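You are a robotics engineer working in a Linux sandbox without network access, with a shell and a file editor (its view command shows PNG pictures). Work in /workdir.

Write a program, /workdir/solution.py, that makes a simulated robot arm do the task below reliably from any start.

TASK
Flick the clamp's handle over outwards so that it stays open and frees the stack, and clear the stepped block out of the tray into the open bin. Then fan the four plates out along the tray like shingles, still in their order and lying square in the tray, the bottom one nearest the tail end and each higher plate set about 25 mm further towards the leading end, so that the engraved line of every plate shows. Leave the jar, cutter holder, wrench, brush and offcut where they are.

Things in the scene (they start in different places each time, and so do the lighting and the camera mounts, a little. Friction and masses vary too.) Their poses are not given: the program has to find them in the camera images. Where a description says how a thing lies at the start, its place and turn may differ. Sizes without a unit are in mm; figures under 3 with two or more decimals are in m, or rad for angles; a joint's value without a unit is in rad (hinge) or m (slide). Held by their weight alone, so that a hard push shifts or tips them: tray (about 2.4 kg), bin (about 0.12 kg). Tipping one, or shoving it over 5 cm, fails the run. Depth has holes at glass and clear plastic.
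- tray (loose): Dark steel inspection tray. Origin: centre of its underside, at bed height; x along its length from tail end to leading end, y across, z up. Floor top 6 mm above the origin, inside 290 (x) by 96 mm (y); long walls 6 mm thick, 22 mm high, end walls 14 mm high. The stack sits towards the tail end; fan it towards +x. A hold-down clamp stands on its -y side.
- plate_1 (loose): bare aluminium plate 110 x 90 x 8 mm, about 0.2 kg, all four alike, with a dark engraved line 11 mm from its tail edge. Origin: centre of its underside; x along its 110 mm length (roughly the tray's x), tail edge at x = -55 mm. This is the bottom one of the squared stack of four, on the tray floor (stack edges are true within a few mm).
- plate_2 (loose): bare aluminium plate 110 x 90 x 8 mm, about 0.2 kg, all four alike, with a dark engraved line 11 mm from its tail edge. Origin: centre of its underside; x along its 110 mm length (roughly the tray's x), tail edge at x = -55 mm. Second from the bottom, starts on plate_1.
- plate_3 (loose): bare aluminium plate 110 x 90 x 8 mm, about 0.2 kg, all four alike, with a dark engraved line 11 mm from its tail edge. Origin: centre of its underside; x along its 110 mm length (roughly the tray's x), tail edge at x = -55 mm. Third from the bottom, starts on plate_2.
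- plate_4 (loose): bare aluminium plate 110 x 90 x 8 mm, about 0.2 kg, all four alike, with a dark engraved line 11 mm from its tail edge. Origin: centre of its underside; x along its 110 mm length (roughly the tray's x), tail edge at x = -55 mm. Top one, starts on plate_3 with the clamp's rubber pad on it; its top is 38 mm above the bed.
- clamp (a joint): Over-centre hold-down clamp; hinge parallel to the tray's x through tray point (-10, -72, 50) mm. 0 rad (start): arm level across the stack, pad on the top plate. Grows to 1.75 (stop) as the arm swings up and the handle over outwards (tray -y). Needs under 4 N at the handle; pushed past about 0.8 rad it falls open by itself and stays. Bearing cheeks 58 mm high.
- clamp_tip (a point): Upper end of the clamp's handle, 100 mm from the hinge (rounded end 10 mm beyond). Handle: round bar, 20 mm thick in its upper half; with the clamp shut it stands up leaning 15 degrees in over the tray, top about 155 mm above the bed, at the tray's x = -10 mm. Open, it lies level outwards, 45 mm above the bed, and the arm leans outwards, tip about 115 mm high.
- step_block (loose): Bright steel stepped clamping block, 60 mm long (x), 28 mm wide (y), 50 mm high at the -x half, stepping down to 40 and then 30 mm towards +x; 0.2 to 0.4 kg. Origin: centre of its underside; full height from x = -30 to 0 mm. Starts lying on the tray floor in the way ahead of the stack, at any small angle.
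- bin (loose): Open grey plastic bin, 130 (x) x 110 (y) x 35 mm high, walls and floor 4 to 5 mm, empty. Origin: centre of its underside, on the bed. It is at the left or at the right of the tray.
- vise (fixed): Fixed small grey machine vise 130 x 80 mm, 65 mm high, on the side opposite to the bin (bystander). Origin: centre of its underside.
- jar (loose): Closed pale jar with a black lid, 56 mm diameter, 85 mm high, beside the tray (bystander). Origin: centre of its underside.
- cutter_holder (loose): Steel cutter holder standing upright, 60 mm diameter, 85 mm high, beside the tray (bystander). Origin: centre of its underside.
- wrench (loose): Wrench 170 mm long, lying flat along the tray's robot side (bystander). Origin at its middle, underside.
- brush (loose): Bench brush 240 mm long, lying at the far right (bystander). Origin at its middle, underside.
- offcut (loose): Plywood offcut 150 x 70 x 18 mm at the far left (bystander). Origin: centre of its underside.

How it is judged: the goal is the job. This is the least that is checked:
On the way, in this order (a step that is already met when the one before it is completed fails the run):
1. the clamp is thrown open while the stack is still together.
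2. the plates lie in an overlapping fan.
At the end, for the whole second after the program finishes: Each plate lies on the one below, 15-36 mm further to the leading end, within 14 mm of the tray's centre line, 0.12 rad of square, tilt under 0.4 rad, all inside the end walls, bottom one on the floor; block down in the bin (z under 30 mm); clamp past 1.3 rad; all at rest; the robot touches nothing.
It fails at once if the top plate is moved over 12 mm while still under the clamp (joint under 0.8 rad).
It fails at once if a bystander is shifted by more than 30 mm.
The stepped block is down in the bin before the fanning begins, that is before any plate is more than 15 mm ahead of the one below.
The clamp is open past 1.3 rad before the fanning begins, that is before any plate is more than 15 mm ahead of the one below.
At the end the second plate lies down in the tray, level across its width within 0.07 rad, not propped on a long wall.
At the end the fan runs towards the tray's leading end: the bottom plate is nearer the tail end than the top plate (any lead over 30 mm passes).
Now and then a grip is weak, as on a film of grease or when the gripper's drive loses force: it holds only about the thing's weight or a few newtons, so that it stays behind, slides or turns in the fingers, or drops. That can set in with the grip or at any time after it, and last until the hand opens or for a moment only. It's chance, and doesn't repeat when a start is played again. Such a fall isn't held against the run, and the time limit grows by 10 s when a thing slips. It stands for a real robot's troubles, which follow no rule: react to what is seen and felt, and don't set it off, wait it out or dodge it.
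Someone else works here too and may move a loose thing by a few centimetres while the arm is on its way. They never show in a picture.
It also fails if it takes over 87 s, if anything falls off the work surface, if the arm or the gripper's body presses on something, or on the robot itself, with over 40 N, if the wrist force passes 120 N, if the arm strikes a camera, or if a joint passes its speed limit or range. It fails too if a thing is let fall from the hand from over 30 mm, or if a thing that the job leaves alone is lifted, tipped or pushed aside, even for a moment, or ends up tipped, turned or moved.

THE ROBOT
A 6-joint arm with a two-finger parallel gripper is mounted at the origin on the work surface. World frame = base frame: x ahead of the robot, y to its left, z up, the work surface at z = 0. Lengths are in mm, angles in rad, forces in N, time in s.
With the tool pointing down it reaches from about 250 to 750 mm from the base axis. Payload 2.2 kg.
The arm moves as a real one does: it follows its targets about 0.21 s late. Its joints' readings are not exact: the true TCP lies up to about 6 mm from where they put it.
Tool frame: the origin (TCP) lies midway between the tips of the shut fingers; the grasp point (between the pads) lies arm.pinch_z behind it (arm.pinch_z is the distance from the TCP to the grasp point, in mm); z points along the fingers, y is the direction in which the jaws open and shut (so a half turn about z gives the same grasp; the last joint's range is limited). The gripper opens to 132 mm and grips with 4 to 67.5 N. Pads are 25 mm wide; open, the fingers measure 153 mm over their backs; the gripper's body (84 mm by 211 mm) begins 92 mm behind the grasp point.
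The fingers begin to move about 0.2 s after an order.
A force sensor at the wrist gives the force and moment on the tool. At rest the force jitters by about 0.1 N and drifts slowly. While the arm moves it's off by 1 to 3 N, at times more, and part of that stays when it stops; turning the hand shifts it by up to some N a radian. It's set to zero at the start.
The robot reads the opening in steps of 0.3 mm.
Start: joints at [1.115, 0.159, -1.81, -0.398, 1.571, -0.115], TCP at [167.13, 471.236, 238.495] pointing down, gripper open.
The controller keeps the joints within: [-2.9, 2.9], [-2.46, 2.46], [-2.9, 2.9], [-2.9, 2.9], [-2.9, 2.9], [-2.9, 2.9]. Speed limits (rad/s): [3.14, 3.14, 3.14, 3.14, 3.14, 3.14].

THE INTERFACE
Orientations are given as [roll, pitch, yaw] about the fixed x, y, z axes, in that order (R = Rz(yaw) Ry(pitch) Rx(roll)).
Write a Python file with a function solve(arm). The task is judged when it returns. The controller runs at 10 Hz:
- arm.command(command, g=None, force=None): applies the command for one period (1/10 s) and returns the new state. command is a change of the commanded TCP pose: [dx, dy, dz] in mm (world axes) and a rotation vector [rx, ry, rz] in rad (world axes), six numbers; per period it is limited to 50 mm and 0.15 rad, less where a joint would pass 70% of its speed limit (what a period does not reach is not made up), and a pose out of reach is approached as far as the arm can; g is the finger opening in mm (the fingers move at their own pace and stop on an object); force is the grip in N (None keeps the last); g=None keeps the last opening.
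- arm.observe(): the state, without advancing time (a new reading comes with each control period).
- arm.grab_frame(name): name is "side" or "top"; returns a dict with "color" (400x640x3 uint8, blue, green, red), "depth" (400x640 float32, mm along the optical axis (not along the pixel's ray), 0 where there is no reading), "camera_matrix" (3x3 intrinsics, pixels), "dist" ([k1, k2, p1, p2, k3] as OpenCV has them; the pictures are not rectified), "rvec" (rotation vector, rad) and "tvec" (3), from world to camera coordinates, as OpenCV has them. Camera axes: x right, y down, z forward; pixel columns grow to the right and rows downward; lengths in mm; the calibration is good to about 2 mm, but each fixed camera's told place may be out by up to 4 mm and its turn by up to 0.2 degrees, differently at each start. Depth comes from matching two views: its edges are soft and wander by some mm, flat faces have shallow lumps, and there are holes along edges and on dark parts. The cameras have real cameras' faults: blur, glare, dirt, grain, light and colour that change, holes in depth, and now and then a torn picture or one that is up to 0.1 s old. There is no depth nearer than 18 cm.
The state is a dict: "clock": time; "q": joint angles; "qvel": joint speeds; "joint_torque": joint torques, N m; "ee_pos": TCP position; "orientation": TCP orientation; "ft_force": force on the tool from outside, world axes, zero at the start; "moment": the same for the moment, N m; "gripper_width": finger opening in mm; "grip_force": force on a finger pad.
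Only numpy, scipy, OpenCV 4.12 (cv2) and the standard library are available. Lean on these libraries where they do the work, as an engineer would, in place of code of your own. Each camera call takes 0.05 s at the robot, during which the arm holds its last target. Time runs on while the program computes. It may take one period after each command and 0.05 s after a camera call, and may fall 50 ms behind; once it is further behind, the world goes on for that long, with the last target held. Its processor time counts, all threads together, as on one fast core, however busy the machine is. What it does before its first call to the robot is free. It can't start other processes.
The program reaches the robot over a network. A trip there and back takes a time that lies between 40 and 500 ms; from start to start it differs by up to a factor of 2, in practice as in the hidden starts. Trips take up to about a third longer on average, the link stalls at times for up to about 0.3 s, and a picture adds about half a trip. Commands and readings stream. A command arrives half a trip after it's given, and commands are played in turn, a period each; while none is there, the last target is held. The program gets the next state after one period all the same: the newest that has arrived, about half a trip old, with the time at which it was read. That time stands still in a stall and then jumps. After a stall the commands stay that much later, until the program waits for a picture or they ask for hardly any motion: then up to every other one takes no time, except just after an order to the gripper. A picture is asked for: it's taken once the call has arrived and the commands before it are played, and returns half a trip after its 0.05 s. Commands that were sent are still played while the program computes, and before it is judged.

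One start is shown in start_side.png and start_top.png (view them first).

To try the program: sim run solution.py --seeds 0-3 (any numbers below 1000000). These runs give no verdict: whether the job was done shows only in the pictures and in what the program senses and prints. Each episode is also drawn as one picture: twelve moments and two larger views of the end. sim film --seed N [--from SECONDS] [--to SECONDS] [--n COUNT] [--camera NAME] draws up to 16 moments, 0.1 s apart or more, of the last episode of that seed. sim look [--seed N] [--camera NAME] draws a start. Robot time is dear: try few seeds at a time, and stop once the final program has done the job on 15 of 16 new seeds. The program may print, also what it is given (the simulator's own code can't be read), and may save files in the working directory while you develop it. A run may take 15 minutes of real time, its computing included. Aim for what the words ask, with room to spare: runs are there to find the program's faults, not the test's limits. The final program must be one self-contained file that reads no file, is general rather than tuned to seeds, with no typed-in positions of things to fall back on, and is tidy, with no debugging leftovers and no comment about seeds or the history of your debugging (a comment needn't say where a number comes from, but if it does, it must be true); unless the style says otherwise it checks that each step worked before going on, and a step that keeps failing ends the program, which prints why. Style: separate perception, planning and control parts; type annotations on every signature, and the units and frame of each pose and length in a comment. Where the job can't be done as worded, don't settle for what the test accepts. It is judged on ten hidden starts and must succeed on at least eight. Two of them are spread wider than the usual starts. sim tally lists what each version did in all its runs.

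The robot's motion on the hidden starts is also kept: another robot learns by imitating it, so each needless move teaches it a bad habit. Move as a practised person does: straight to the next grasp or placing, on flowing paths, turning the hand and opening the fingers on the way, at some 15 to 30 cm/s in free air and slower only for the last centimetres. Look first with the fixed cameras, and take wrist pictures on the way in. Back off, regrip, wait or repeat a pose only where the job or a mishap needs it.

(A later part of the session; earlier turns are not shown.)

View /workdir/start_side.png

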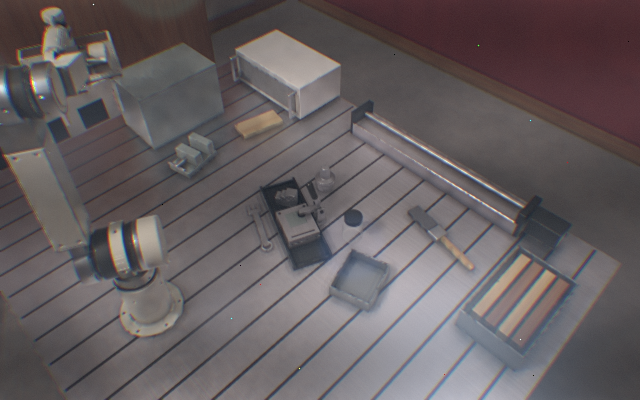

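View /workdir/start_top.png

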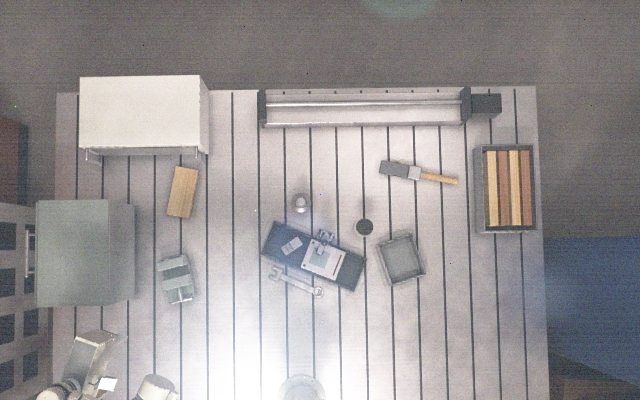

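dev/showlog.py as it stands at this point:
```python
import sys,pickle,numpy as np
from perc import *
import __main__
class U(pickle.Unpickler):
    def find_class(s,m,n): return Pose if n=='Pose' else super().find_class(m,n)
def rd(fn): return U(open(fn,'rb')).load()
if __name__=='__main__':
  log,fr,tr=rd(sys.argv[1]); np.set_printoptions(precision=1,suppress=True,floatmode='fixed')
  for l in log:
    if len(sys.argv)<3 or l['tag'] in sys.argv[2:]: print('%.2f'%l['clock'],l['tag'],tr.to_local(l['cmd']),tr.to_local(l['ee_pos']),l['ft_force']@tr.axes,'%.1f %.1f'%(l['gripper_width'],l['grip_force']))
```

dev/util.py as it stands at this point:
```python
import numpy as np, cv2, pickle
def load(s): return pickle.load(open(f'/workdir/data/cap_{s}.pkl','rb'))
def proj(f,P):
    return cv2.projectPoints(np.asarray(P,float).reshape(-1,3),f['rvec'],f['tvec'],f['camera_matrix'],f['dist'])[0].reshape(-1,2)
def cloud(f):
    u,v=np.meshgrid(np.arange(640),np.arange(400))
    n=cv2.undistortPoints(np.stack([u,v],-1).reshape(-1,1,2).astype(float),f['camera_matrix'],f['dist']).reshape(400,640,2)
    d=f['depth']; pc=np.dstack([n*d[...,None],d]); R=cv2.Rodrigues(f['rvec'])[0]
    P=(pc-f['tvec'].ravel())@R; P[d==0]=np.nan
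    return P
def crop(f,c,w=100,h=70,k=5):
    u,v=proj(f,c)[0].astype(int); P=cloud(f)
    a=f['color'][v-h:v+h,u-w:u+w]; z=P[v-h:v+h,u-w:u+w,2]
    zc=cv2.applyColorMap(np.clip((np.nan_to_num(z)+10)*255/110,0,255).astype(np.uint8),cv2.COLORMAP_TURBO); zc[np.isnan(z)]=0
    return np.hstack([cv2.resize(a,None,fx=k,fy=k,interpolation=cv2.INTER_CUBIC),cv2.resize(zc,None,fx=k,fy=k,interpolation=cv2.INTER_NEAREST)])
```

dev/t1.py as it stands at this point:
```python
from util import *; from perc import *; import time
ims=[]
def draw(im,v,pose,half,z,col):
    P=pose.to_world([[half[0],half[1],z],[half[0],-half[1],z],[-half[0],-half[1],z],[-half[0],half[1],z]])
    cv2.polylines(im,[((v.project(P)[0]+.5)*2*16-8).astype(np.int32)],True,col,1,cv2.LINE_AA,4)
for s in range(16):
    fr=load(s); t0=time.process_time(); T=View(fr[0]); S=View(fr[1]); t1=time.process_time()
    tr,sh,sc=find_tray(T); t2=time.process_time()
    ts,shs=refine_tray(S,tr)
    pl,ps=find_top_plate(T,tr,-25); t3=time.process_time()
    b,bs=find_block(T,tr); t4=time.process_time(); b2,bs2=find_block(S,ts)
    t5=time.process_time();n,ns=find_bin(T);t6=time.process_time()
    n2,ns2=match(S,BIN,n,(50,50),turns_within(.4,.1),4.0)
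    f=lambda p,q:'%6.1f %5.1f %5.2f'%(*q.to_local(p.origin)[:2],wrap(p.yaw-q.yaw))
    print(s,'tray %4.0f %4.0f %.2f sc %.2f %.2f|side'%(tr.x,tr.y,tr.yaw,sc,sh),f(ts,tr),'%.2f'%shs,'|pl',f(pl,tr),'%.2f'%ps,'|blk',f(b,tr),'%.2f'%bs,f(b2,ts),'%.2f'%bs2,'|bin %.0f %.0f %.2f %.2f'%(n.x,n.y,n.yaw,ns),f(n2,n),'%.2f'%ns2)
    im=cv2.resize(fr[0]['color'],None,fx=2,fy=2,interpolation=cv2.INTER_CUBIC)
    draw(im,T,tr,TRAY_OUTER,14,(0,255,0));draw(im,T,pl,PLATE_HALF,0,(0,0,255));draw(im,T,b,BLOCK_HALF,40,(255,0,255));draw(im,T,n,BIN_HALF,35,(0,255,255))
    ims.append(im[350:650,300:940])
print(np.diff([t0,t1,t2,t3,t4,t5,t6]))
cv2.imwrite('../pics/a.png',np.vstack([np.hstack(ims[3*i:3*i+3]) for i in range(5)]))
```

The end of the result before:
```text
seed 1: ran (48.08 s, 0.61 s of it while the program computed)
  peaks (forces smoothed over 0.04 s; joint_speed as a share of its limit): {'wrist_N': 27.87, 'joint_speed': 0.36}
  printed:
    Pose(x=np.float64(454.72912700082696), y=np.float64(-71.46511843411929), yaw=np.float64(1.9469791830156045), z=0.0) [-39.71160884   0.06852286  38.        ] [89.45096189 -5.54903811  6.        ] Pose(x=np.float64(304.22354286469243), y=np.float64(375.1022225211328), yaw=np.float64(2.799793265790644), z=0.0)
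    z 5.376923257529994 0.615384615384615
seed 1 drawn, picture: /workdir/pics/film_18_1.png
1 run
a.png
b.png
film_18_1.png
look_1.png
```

View /workdir/pics/film_18_1.png

```bash
cd /workdir/dev; python3 showlog.py ../data/proto_1.pkl flick grip lift place touch square push1 push2 push3 away
cat > showfr.py <<'E'
from showlog import *; import util
log,fr,tr=rd(sys.argv[1]); tags=sys.argv[2:]
ims=[]
for t in tags:
    col=[]
    for f in fr:
        if f['tag']==t:
            u,v=util.proj(f,tr.to_world([0,0,50]))[0].astype(int)
            im=cv2.resize(cv2.getRectSubPix(f['color'],(160,160),(float(u),float(v))),None,fx=3,fy=3,interpolation=cv2.INTER_CUBIC); cv2.putText(im,t,(5,20),0,.7,(0,255,255),2); col.append(im)
    ims.append(np.vstack(col[:2]))
while len(ims)%4: ims.append(ims[0]*0)
cv2.imwrite('../pics/a.png',np.vstack([np.hstack(ims[i:i+4]) for i in range(0,len(ims),4)]))
E
python3 showfr.py ../data/proto_1.pkl preflick flicked hover lifted prefan p3 above end
```

View /workdir/pics/a.png

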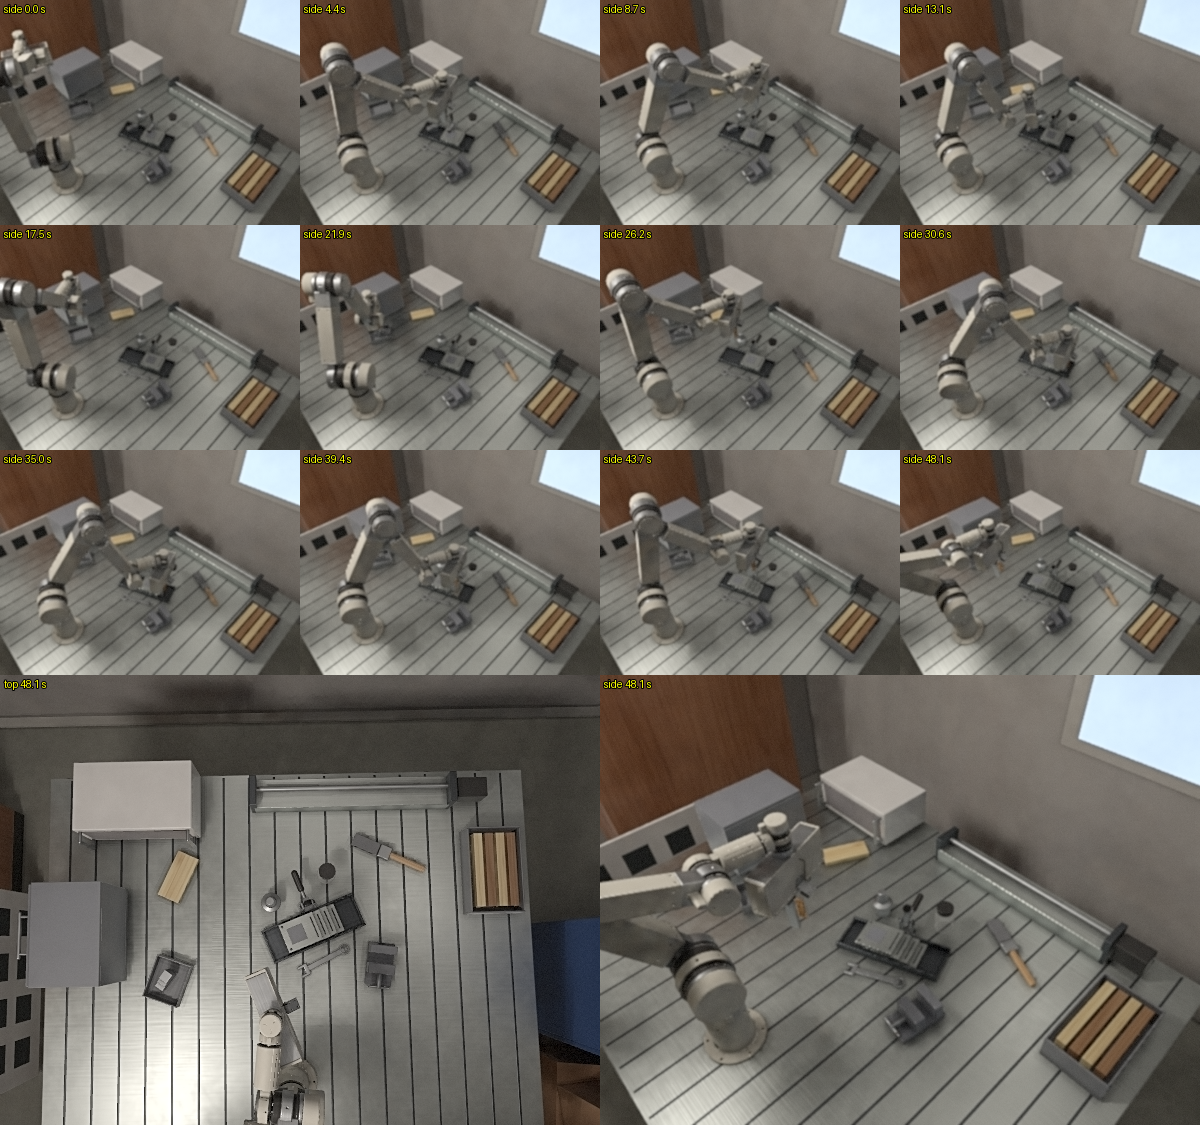

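```text
5.33 flick [-10.0  -6.0 139.3] [ -9.6  -0.4 140.9] [ 1.7 -1.9  0.0] 0.6 0.0
5.43 flick [-10.0 -11.9 138.7] [ -9.6  -0.4 140.9] [ 1.5 -2.0  0.1] 0.6 0.0
5.52 flick [-10.0 -17.9 138.0] [ -9.9  -0.7 140.9] [ 1.7 -1.7  0.3] 0.6 0.0
5.62 flick [-10.0 -23.8 137.3] [-11.6  -2.8 140.9] [ 2.1 -1.7 -0.1] 0.6 0.0
5.71 flick [-10.0 -29.8 136.7] [-12.8  -6.5 140.7] [ 1.3 -1.3 -0.7] 0.6 0.0
5.84 flick [-10.0 -35.7 136.0] [-12.6 -14.2 140.3] [ 1.3 -2.0  0.2] 0.6 0.0
5.92 flick [-10.0 -41.7 135.3] [-11.7 -18.4 139.5] [ 1.9 -1.5 -0.4] 0.6 0.0
6.03 flick [-10.0 -47.6 134.7] [-10.8 -24.8 138.5] [ 1.4 -1.9 -0.0] 0.6 0.0
6.12 flick [-10.0 -53.6 134.0] [-10.3 -30.2 137.8] [1.1 0.4 1.4] 0.6 0.8
6.22 flick [-10.0 -59.5 133.3] [-10.1 -36.0 137.1] [ 1.9 -1.1  1.4] 0.6 0.4
6.33 flick [-10.0 -65.5 132.7] [ -9.8 -41.9 136.4] [ 1.4 -1.0  0.1] 0.6 0.3
6.41 flick [-10.0 -71.4 132.0] [ -9.7 -46.3 135.8] [ 1.7 -1.5  0.8] 0.6 0.2
6.53 flick [-10.0 -77.4 131.3] [ -9.7 -53.2 135.0] [ 1.5 -1.6  0.2] 0.6 0.1
6.62 flick [-10.0 -83.3 130.7] [ -9.7 -58.5 134.4] [ 1.4 -1.8  0.0] 0.6 0.1
6.72 flick [-10.0 -89.3 130.0] [ -9.7 -64.4 133.8] [ 1.0 -1.4  0.4] 0.6 0.0
6.83 flick [-10.0 -95.2 129.3] [ -9.7 -70.8 133.0] [ 1.7 -1.8 -0.9] 0.6 0.0
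6.92 flick [ -10.0 -101.2  128.7] [ -9.7 -76.3 132.4] [ 1.9 -1.3 -0.1] 0.6 0.0
7.03 flick [ -10.0 -107.1  128.0] [ -9.7 -82.7 131.7] [ 1.4 -2.0  0.0] 0.6 0.0
7.13 flick [ -10.0 -113.1  127.3] [ -9.7 -88.6 131.0] [ 2.1 -1.8  0.4] 0.6 0.0
7.22 flick [ -10.0 -119.0  126.7] [ -9.7 -93.6 130.5] [ 1.6 -1.9 -0.4] 0.6 0.0
7.33 flick [ -10.0 -125.0  126.0] [  -9.7 -100.5  129.7] [ 1.4 -1.5  0.2] 0.6 0.0
7.43 flick [ -10.0 -125.0  126.0] [  -9.7 -106.5  129.0] [ 1.4 -1.9  0.2] 0.6 0.0
7.53 flick [ -10.0 -125.0  126.0] [  -9.7 -112.4  128.4] [ 1.3 -1.6 -0.1] 0.6 0.0
7.63 flick [ -10.0 -125.0  126.0] [  -9.7 -118.3  127.7] [ 1.5 -1.8 -0.1] 0.6 0.0
8.39 flick [  -5.0 -125.0  143.0] [  -9.7 -125.3  126.9] [ 1.3 -1.9  0.1] 0.6 0.0
8.49 flick [  -0.0 -125.0  160.0] [  -9.7 -125.3  126.9] [ 1.4 -2.0  0.0] 0.6 0.0
11.69 grip [89.5 -5.5 29.0] [89.9 -5.9 45.6] [ 3.3 -2.1 -0.6] 60.0 0.0
11.78 grip [89.5 -5.5 29.0] [90.0 -5.7 38.8] [ 3.2 -3.0 -0.5] 60.0 0.0
11.90 grip [89.5 -5.5 29.0] [90.1 -5.6 33.3] [ 3.5 -2.5  0.2] 60.0 0.0
11.97 grip [89.5 -5.5 29.0] [90.0 -5.7 31.6] [ 2.7 -2.4 -0.0] 60.0 0.0
12.09 grip [89.5 -5.5 29.0] [89.9 -6.0 30.6] [ 3.1 -2.7 -0.1] 48.7 0.0
12.18 grip [89.5 -5.5 29.0] [89.8 -6.1 30.4] [ 4.0 -2.2  2.3] 27.7 34.8
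12.29 grip [89.5 -5.5 29.0] [89.7 -6.3 30.4] [ 3.5 -1.8  3.5] 27.7 39.9
12.39 grip [89.5 -5.5 29.0] [89.6 -6.4 30.4] [ 3.6 -1.6  4.5] 27.7 39.9
12.51 grip [89.5 -5.5 29.0] [89.6 -6.4 30.4] [ 3.8 -1.3  5.9] 27.7 39.9
12.59 grip [89.5 -5.5 29.0] [89.6 -6.4 30.4] [ 4.0 -1.3  6.1] 27.7 39.9
12.65 grip [89.5 -5.5 29.0] [89.6 -6.4 30.4] [ 3.9 -1.2  6.2] 27.7 39.9
12.79 grip [89.5 -5.5 29.0] [89.6 -6.4 30.4] [ 4.0 -1.2  6.2] 27.7 39.9
13.57 lift [89.5 -5.5 33.1] [89.6 -6.4 30.4] [ 4.0 -1.1  6.1] 27.7 39.9
13.67 lift [89.5 -5.5 44.3] [89.6 -6.4 30.4] [ 3.9 -1.2  6.2] 27.7 39.9
13.72 lift [89.5 -5.5 60.4] [89.6 -6.4 30.4] [ 3.9 -1.2  6.1] 27.7 39.9
13.88 lift [89.5 -5.5 79.5] [90.0 -5.7 30.4] [ 2.6 -3.6 -0.6] 27.7 39.9
13.97 lift [89.5 -5.5 99.5] [92.0 -1.7 33.6] [ 3.4 -2.7 -3.2] 27.7 39.9
14.07 lift [ 89.5  -5.5 118.6] [92.7 -0.5 43.8] [ 3.1 -2.6 -3.4] 27.7 39.9
14.15 lift [ 89.5  -5.5 134.7] [92.3 -1.2 54.7] [ 2.8 -3.4 -2.5] 27.7 39.9
14.28 lift [ 89.5  -5.5 145.9] [91.9 -1.9 75.6] [ 2.9 -2.4 -2.0] 27.7 39.9
14.35 lift [ 89.5  -5.5 150.0] [91.7 -2.3 89.1] [ 3.1 -2.3 -2.2] 27.7 39.9
14.47 lift [ 89.5  -5.5 150.0] [ 91.4  -3.0 111.2] [ 4.5 -2.4 -2.5] 27.7 39.9
14.57 lift [ 89.5  -5.5 150.0] [ 91.3  -3.3 125.0] [ 3.8 -2.3 -2.3] 27.7 39.9
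14.66 lift [ 89.5  -5.5 150.0] [ 91.2  -3.4 135.0] [ 3.0 -2.9 -1.6] 27.7 39.9
14.78 lift [ 89.5  -5.5 150.0] [ 91.2  -3.4 142.1] [ 3.1 -2.8 -2.6] 27.7 39.9
14.88 lift [ 89.5  -5.5 150.0] [ 90.8  -4.2 145.9] [ 3.0 -2.6 -2.0] 27.7 39.9
19.20 place [470.6 -24.1  69.1] [471.0 -24.5  81.0] [ 3.1 -2.5 -2.3] 27.7 39.9
19.31 place [470.6 -24.1  48.9] [471.0 -24.5  80.9] [ 2.9 -2.6 -2.3] 27.7 39.9
19.40 place [470.6 -24.1  38.0] [471.2 -24.9  80.2] [ 2.6 -2.7 -1.6] 27.7 39.9
19.52 place [470.6 -24.1  38.0] [471.3 -25.0  74.3] [ 3.4 -2.4 -1.5] 27.7 39.9
19.58 place [470.6 -24.1  38.0] [471.4 -25.3  68.1] [ 3.0 -2.5 -1.7] 27.7 39.9
19.69 place [470.6 -24.1  38.0] [471.2 -24.7  54.6] [ 3.1 -2.0 -2.4] 27.7 39.9
19.81 place [470.6 -24.1  38.0] [470.7 -23.7  44.2] [ 2.4 -2.8 -3.2] 27.7 39.9
19.90 place [470.6 -24.1  37.1] [470.9 -24.0  41.1] [ 3.3 -2.4 -2.8] 27.7 39.9
19.98 place [470.6 -24.1  36.1] [471.0 -24.4  40.3] [ 3.2 -2.4 -2.4] 27.7 39.9
20.09 place [470.6 -24.1  35.2] [471.1 -24.6  39.7] [ 3.2 -2.5 -2.4] 27.7 39.9
20.21 place [470.6 -24.1  34.2] [471.1 -24.7  39.0] [ 3.4 -2.5 -2.2] 27.7 39.9
20.30 place [470.6 -24.1  33.3] [471.1 -24.6  38.2] [ 3.2 -2.4 -2.5] 27.7 39.9
20.41 place [470.6 -24.1  32.3] [471.1 -24.5  37.2] [ 3.3 -2.5 -2.5] 27.7 39.9
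20.51 place [470.6 -24.1  31.4] [471.1 -24.5  36.2] [ 3.2 -2.8 -2.3] 27.7 39.9
20.61 place [470.6 -24.1  30.4] [471.0 -24.4  35.2] [ 2.9 -2.3 -2.4] 27.7 39.9
20.71 place [470.6 -24.1  29.5] [471.0 -24.4  34.3] [ 3.0 -2.6 -2.2] 27.7 39.9
20.82 place [470.6 -24.1  28.5] [471.0 -24.4  33.2] [ 3.0 -2.3 -2.3] 27.7 39.9
20.91 place [470.6 -24.1  27.6] [471.0 -24.4  32.4] [ 2.9 -2.2 -2.4] 27.7 39.9
20.98 place [470.6 -24.1  26.6] [471.0 -24.4  31.6] [ 3.1 -2.5 -2.3] 27.7 39.9
21.11 place [470.6 -24.1  25.7] [471.0 -24.4  30.5] [ 3.2 -2.5 -2.3] 27.7 39.9
21.21 place [470.6 -24.1  24.7] [471.0 -24.4  29.5] [ 3.2 -2.5 -2.4] 27.7 39.9
21.30 place [470.6 -24.1  23.8] [471.0 -24.4  28.6] [ 3.2 -2.6 -2.3] 27.7 39.9
21.38 place [470.6 -24.1  22.8] [471.3 -24.9  28.3] [ 2.6 -1.4  3.6] 27.7 39.9
21.47 place [470.6 -24.1  22.8] [471.6 -25.7  28.3] [ 2.3 -0.5  9.7] 27.7 39.9
21.61 place [470.6 -24.1  22.8] [472.1 -26.9  28.3] [ 1.7  1.2 18.0] 27.7 39.9
21.70 place [470.6 -24.1  22.8] [472.4 -27.7  28.3] [ 1.4  1.9 22.9] 27.7 39.9
21.80 place [470.6 -24.1  22.8] [472.7 -28.2  28.4] [ 1.3  2.3 25.7] 27.7 39.9
21.90 place [470.6 -24.1  22.8] [472.0 -26.7  26.0] [ 2.7 -1.6 -1.2] 41.0 0.0
22.00 place [470.6 -24.1  22.8] [471.6 -25.9  24.8] [ 3.0 -2.4 -0.3] 49.0 0.0
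22.08 place [470.6 -24.1  22.8] [471.5 -25.4  24.4] [ 3.2 -2.6 -0.1] 49.8 0.0
22.21 place [470.6 -24.1  22.8] [471.3 -25.0  24.1] [ 3.2 -2.7  0.0] 50.1 0.0
29.73 touch [-119.9   -0.0   15.2] [-119.6   -0.3   17.8] [ 1.5 -2.1  0.1] 26.0 0.0
29.83 touch [-119.9   -0.0   14.5] [-119.6   -0.4   17.4] [ 1.4 -1.9  0.1] 26.0 0.0
29.93 touch [-119.9   -0.0   13.7] [-119.7   -0.4   17.2] [ 1.3 -1.9  0.2] 26.0 0.0
30.03 touch [-119.9   -0.0   12.9] [-119.7   -0.4   16.8] [ 1.4 -2.0  0.1] 26.0 0.0
30.11 touch [-119.9   -0.0   12.2] [-119.6   -0.4   16.3] [ 1.4 -1.8  0.3] 26.0 0.0
30.24 touch [-119.9   -0.0   11.4] [-119.6   -0.4   15.3] [ 1.6 -2.0  0.1] 26.0 0.0
30.32 touch [-119.9   -0.0   10.6] [-119.6   -0.3   14.7] [ 1.5 -2.1  0.1] 26.0 0.0
30.44 touch [-119.9   -0.0    9.8] [-119.6   -0.3   13.8] [ 1.4 -2.3  0.3] 26.0 0.0
30.53 touch [-119.9   -0.0    9.1] [-119.6   -0.3   13.0] [ 1.4 -2.1  0.0] 26.0 0.0
30.63 touch [-119.9   -0.0    8.3] [-119.6   -0.3   12.3] [ 1.2 -2.2  0.2] 26.0 0.0
30.73 touch [-119.9   -0.0    7.5] [-119.6   -0.3   11.6] [ 1.6 -2.0  0.1] 26.0 0.0
30.82 touch [-119.9   -0.0    6.8] [-119.6   -0.3   10.8] [ 1.4 -2.0  0.0] 26.0 0.0
30.93 touch [-119.9   -0.0    6.0] [-119.6   -0.3   10.0] [ 1.3 -2.1  0.0] 26.0 0.0
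31.03 touch [-119.9   -0.0    5.2] [-119.6   -0.3    9.2] [ 1.4 -2.0  0.0] 26.0 0.0
31.12 touch [-119.9   -0.0    4.5] [-119.6   -0.3    8.5] [ 1.3 -2.1 -0.0] 26.0 0.0
31.23 touch [-119.9   -0.0    3.7] [-119.6   -0.3    7.7] [ 1.6 -1.9  0.2] 26.0 0.0
31.33 touch [-119.9   -0.0    2.9] [-119.5   -0.3    6.9] [ 1.4 -1.9 -0.0] 26.0 0.0
31.43 touch [-119.9   -0.0    2.2] [-119.6   -0.3    6.1] [ 1.3 -1.9  0.5] 26.0 0.0
31.52 touch [-119.9   -0.0    1.4] [-119.6   -0.3    5.5] [ 1.4 -2.0  0.3] 26.0 0.0
31.58 touch [-119.9   -0.0    0.6] [-119.6   -0.6    5.4] [4.8 1.4 8.2] 26.0 4.1
31.73 touch [-119.9   -0.0    0.6] [-120.1   -1.3    5.3] [ 7.2  2.5 15.1] 26.0 7.4
31.82 touch [-119.9   -0.0    0.6] [-120.5   -1.7    5.3] [ 8.1  2.2 19.1] 26.0 9.2
31.93 touch [-119.9   -0.0    0.6] [-120.9   -2.2    5.3] [ 8.9  1.8 22.8] 26.0 11.5
32.03 touch [-119.9   -0.0    0.6] [-121.3   -2.5    5.3] [ 9.3  1.6 25.0] 26.0 12.5
32.13 touch [-119.9   -0.0    0.6] [-121.4   -2.6    5.3] [ 9.2  1.8 25.8] 26.0 12.9
32.89 square [-119.9   -0.0    3.2] [-121.5   -2.7    5.3] [ 9.6  1.9 26.6] 26.0 13.2
32.98 square [-119.9   -0.0    5.8] [-121.5   -2.7    5.3] [ 9.5  1.9 26.6] 26.0 13.2
33.10 square [-119.9   -0.0    8.4] [-121.5   -2.7    5.3] [ 9.6  2.0 26.5] 26.0 13.2
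33.19 square [-116.9   -0.0    8.4] [-121.5   -2.7    5.3] [ 9.6  1.9 26.5] 26.0 13.2
33.28 square [-114.0   -0.0    8.4] [-121.4   -2.6    5.4] [ 0.6 -5.9 13.0] 26.0 6.4
33.35 square [-111.0   -0.0    8.4] [-121.1   -2.1    5.4] [-3.2 -4.2  6.9] 26.0 3.4
33.44 square [-108.1   -0.0    8.4] [-120.0   -1.2    5.4] [ 0.4 -3.1  1.7] 26.0 0.8
33.59 square [-105.1   -0.0    8.4] [-117.1    1.5    5.9] [ 1.7 -1.8 -0.1] 26.0 0.0
33.69 square [-102.2   -0.0    8.4] [-115.1    2.3    7.0] [ 1.4 -2.2  0.4] 26.0 0.0
33.78 square [-99.2  -0.0   8.4] [-111.8    2.3    7.4] [ 1.1 -2.1 -0.0] 26.0 0.0
33.89 square [-99.2  -0.0   8.4] [-108.1    1.4    8.0] [ 0.2 -1.2 -0.0] 26.0 0.0
33.99 square [-99.2  -0.0   8.4] [-105.3    0.7    8.6] [-0.4 -1.7 -0.6] 26.0 0.6
34.09 square [-99.2  -0.0   8.4] [-102.3    0.3    8.9] [ 0.3 -1.6 -1.0] 26.0 0.5
34.17 square [-99.2  -0.0   8.4] [-100.5   -0.0    9.0] [ 0.4 -1.7 -1.1] 26.0 0.5
34.98 push1 [-100.7   -0.0    8.4] [-98.9  -0.4   9.3] [ 0.1 -1.9 -1.0] 26.0 0.6
35.08 push1 [-102.2   -0.0    8.4] [-98.9  -0.4   9.3] [ 0.0 -1.9 -1.0] 26.0 0.6
35.17 push1 [-102.2   -0.0   11.0] [-98.9  -0.4   9.3] [ 0.0 -2.0 -1.0] 26.0 0.6
35.27 push1 [-102.2   -0.0   13.7] [-98.9  -0.4   9.3] [ 0.2 -1.9 -0.8] 26.0 0.5
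35.39 push1 [-102.2   -0.0   16.4] [-98.9  -0.4   9.3] [ 0.2 -1.9 -0.9] 26.0 0.5
35.49 push1 [-99.5   0.0  16.4] [-98.7  -0.2   9.6] [ 0.2 -1.9 -0.8] 26.0 0.5
35.59 push1 [-96.8   0.0  16.4] [-99.2  -0.7  11.8] [ 1.5 -1.9 -0.0] 26.0 0.0
35.69 push1 [-94.1  -0.0  16.4] [-99.8  -1.3  14.4] [ 1.1 -2.1  0.5] 26.0 0.0
35.80 push1 [-91.4  -0.0  16.4] [-100.0   -1.6   16.6] [ 1.6 -2.0  0.0] 26.0 0.0
35.89 push1 [-88.7   0.0  16.4] [-100.5   -2.0   18.2] [ 1.6 -1.7  0.2] 26.0 0.0
35.99 push1 [-86.0   0.0  16.4] [-99.5  -1.1  18.5] [ 1.1 -1.7  0.7] 26.0 0.0
36.08 push1 [-83.3   0.0  16.4] [-97.1   0.6  17.7] [ 0.2 -2.0  0.6] 26.0 0.5
36.19 push1 [-80.6  -0.0  16.4] [-93.3   0.8  17.4] [ 0.2 -1.4  1.1] 26.0 0.6
36.29 push1 [-77.9  -0.0  16.4] [-89.9   0.4  17.4] [ 0.4 -2.2  1.0] 26.0 0.6
36.37 push1 [-75.2   0.0  16.4] [-87.4   0.2  17.3] [-0.4 -1.6  1.3] 26.0 0.6
36.47 push1 [-75.2   0.0  16.4] [-84.3  -0.0  17.2] [-0.1 -1.4  1.2] 26.0 0.6
36.60 push1 [-75.2   0.0  16.4] [-80.5  -0.2  17.2] [ 0.2 -1.3  1.0] 26.0 0.6
36.69 push1 [-75.2   0.0  16.4] [-78.0  -0.2  17.2] [-0.1 -1.5  1.4] 26.0 0.6
36.77 push1 [-75.2   0.0  16.4] [-76.4  -0.3  17.2] [ 0.3 -1.9  0.9] 26.0 0.5
37.50 push2 [-76.7   0.0  16.4] [-75.0  -0.2  17.3] [ 0.1 -1.8  0.6] 26.0 0.6
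37.65 push2 [-78.2   0.0  16.4] [-74.9  -0.3  17.3] [ 0.2 -1.5  0.7] 26.0 0.5
37.73 push2 [-78.2   0.0  19.0] [-74.9  -0.3  17.2] [ 0.2 -1.5  0.8] 26.0 0.5
37.84 push2 [-78.2   0.0  21.7] [-74.9  -0.3  17.2] [ 0.1 -1.6  0.8] 26.0 0.5
37.95 push2 [-78.2   0.0  24.4] [-74.9  -0.3  17.2] [ 0.2 -1.5  0.8] 26.0 0.5
38.05 push2 [-75.2   0.0  24.4] [-74.5  -0.1  17.3] [ 1.0 -1.7 -0.9] 26.0 0.3
38.15 push2 [-72.2  -0.0  24.4] [-74.6  -0.3  19.1] [ 1.5 -1.8 -0.1] 26.0 0.0
38.25 push2 [-69.2   0.0  24.4] [-75.4  -1.1  22.2] [ 1.0 -2.5 -0.0] 26.0 0.0
38.36 push2 [-66.2   0.0  24.4] [-75.7  -1.4  24.5] [ 1.1 -2.2  0.3] 26.0 0.0
38.45 push2 [-63.2   0.0  24.4] [-76.1  -1.9  26.0] [ 1.8 -2.1  0.1] 26.0 0.0
38.55 push2 [-60.2   0.0  24.4] [-75.3  -1.1  26.5] [ 0.8 -2.4 -0.1] 26.0 0.0
38.65 push2 [-57.2   0.0  24.4] [-71.6   0.5  25.5] [ 0.9 -2.4  0.3] 26.0 0.3
38.75 push2 [-54.2   0.0  24.4] [-67.9   0.5  25.3] [ 0.4 -2.0  1.0] 26.0 0.4
38.85 push2 [-51.2   0.0  24.4] [-64.3   0.1  25.3] [ 0.1 -2.1  0.5] 26.0 0.4
38.92 push2 [-51.2   0.0  24.4] [-61.9  -0.1  25.3] [ 0.7 -1.7  0.5] 26.0 0.4
38.92 push2 [-51.2   0.0  24.4] [-61.9  -0.1  25.3] [ 0.7 -1.7  0.5] 26.0 0.4
38.92 push2 [-51.2   0.0  24.4] [-61.9  -0.1  25.3] [ 0.7 -1.7  0.5] 26.0 0.4
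39.25 push2 [-51.2   0.0  24.4] [-52.3  -0.4  25.2] [ 0.9 -2.0  0.7] 26.0 0.4
40.02 push3 [-52.7   0.0  24.4] [-50.8  -0.4  25.2] [ 0.9 -2.3  0.1] 26.0 0.2
40.12 push3 [-54.2  -0.0  24.4] [-50.8  -0.4  25.2] [ 0.9 -2.2  0.3] 26.0 0.2
40.20 push3 [-54.2  -0.0  27.0] [-50.8  -0.4  25.2] [ 1.0 -2.2  0.2] 26.0 0.2
40.31 push3 [-54.2  -0.0  29.7] [-50.8  -0.4  25.2] [ 1.0 -2.2  0.2] 26.0 0.1
40.37 push3 [-54.2  -0.0  32.4] [-50.8  -0.4  25.2] [ 1.0 -2.1  0.2] 26.0 0.1
40.51 push3 [-51.2  -0.0  32.4] [-50.6  -0.1  25.5] [ 1.3 -2.0 -0.9] 26.0 0.2
40.62 push3 [-48.2  -0.0  32.4] [-50.9  -0.5  28.0] [ 1.2 -2.1 -0.4] 26.0 0.0
40.73 push3 [-45.2   0.0  32.4] [-51.5  -1.2  30.8] [ 1.1 -2.0 -0.2] 26.0 0.0
40.81 push3 [-42.2  -0.0  32.4] [-51.7  -1.3  32.5] [ 1.6 -1.8  0.0] 26.0 0.0
40.92 push3 [-39.2  -0.0  32.4] [-52.1  -1.8  34.2] [ 1.6 -2.1  0.2] 26.0 0.0
41.02 push3 [-36.2  -0.0  32.4] [-51.0  -0.8  34.4] [ 1.3 -2.0  0.3] 26.0 0.0
41.12 push3 [-33.2   0.0  32.4] [-46.7   0.9  33.3] [ 0.9 -2.5  0.3] 26.0 0.2
41.21 push3 [-30.2   0.0  32.4] [-43.5   0.8  33.1] [ 0.4 -1.9  0.1] 26.0 0.2
41.30 push3 [-27.2   0.0  32.4] [-40.2   0.5  33.1] [ 1.0 -2.3  0.4] 26.0 0.2
41.41 push3 [-27.2   0.0  32.4] [-36.5   0.1  33.1] [ 1.0 -1.7  0.3] 26.0 0.2
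41.46 push3 [-27.2   0.0  32.4] [-34.9  -0.0  33.2] [ 0.7 -1.8  0.7] 26.0 0.2
41.62 push3 [-27.2   0.0  32.4] [-29.8  -0.2  33.2] [ 1.0 -1.9 -0.6] 26.0 0.1
41.71 push3 [-27.2   0.0  32.4] [-28.3  -0.3  33.2] [ 1.4 -1.9 -0.2] 26.0 0.1
42.52 away [-29.9   0.0  32.4] [-27.0  -0.3  33.3] [ 0.9 -2.0 -0.1] 26.0 0.1
42.58 away [-32.5  -0.0  32.4] [-27.0  -0.3  33.3] [ 0.9 -2.0 -0.0] 26.0 0.1
42.72 away [-35.2   0.0  32.4] [-27.0  -0.3  33.3] [ 1.0 -2.1 -0.0] 26.0 0.1
42.79 away [-35.2   0.0  41.1] [-27.0  -0.3  33.3] [ 1.0 -1.9 -0.2] 26.0 0.1
42.91 away [-35.2   0.0  62.9] [-27.0  -0.4  33.3] [ 1.6 -1.4 -0.5] 26.0 0.0
43.02 away [-35.2   0.0  91.2] [-29.6  -1.2  34.3] [ 1.2 -1.8  0.4] 26.0 0.0
43.12 away [-35.2   0.0 119.5] [-31.0  -0.0  36.5] [ 1.9 -1.2 -1.5] 26.0 0.0
43.22 away [-35.2   0.0 141.3] [-32.0   0.4  48.0] [ 1.7 -1.5 -1.0] 26.0 0.0
43.32 away [-35.2   0.0 150.0] [-32.9  -0.1  68.0] [ 1.8 -1.4 -1.2] 26.0 0.0
43.42 away [-35.2   0.0 150.0] [-33.9  -1.1  92.6] [ 0.7 -1.0  0.2] 26.0 0.0
43.52 away [-35.2   0.0 150.0] [-34.6  -1.9 116.7] [ 2.3 -1.3  1.2] 26.0 0.0
43.58 away [-35.2   0.0 150.0] [-34.8  -2.1 128.0] [ 1.6 -1.5  1.4] 26.0 0.0
44.39 away [-31.8   2.5 150.8] [-34.8  -0.3 150.7] [ 1.3 -2.0 -0.1] 26.0 0.0
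44.45 away [-22.1   9.6 153.2] [-34.9  -0.3 150.8] [ 1.4 -2.0 -0.0] 26.0 0.0
44.59 away [ -7.5  20.3 156.8] [-34.9  -0.4 151.1] [ 1.3 -2.0 -0.2] 26.0 0.0
44.69 away [ 11.1  33.9 161.3] [-35.0  -0.5 153.6] [ 0.7 -2.3 -0.1] 26.0 0.0
44.79 away [ 32.5  49.5 166.5] [-30.8   4.4 155.1] [-0.2 -2.7  0.0] 26.0 0.0
44.89 away [ 55.6  66.4 172.1] [-20.5  13.1 156.7] [ 0.3 -2.5 -0.1] 26.0 0.0
44.99 away [ 79.2  83.6 177.9] [ -6.1  23.5 160.4] [ 0.1 -1.7 -0.9] 26.0 0.0
45.10 away [102.3 100.5 183.5] [ 13.6  37.6 165.6] [ 1.5 -1.7  0.2] 26.0 0.0
45.19 away [123.7 116.1 188.7] [ 32.8  51.2 170.5] [ 2.2 -2.6 -0.0] 26.0 0.0
45.27 away [142.3 129.7 193.2] [ 51.5  64.4 175.3] [ 2.2 -2.9  0.4] 26.0 0.0
45.38 away [156.9 140.4 196.8] [ 75.8  81.7 181.5] [ 1.6 -1.4  0.6] 26.0 0.0
45.48 away [166.5 147.5 199.2] [ 96.7  96.7 186.6] [ 1.2 -1.7  0.9] 26.0 0.0
45.59 away [170.0 150.0 200.0] [118.4 112.2 191.8] [ 0.5 -2.0  0.5] 26.0 0.0
45.68 away [170.0 150.0 200.0] [134.7 124.0 195.7] [ 1.4 -1.3 -0.3] 26.0 0.0
45.77 away [170.0 150.0 200.0] [146.9 132.9 198.6] [ 1.5 -1.2  0.2] 26.0 0.0
45.89 away [170.0 150.0 200.0] [159.3 142.0 201.4] [ 1.5 -1.1 -0.1] 26.0 0.0
```

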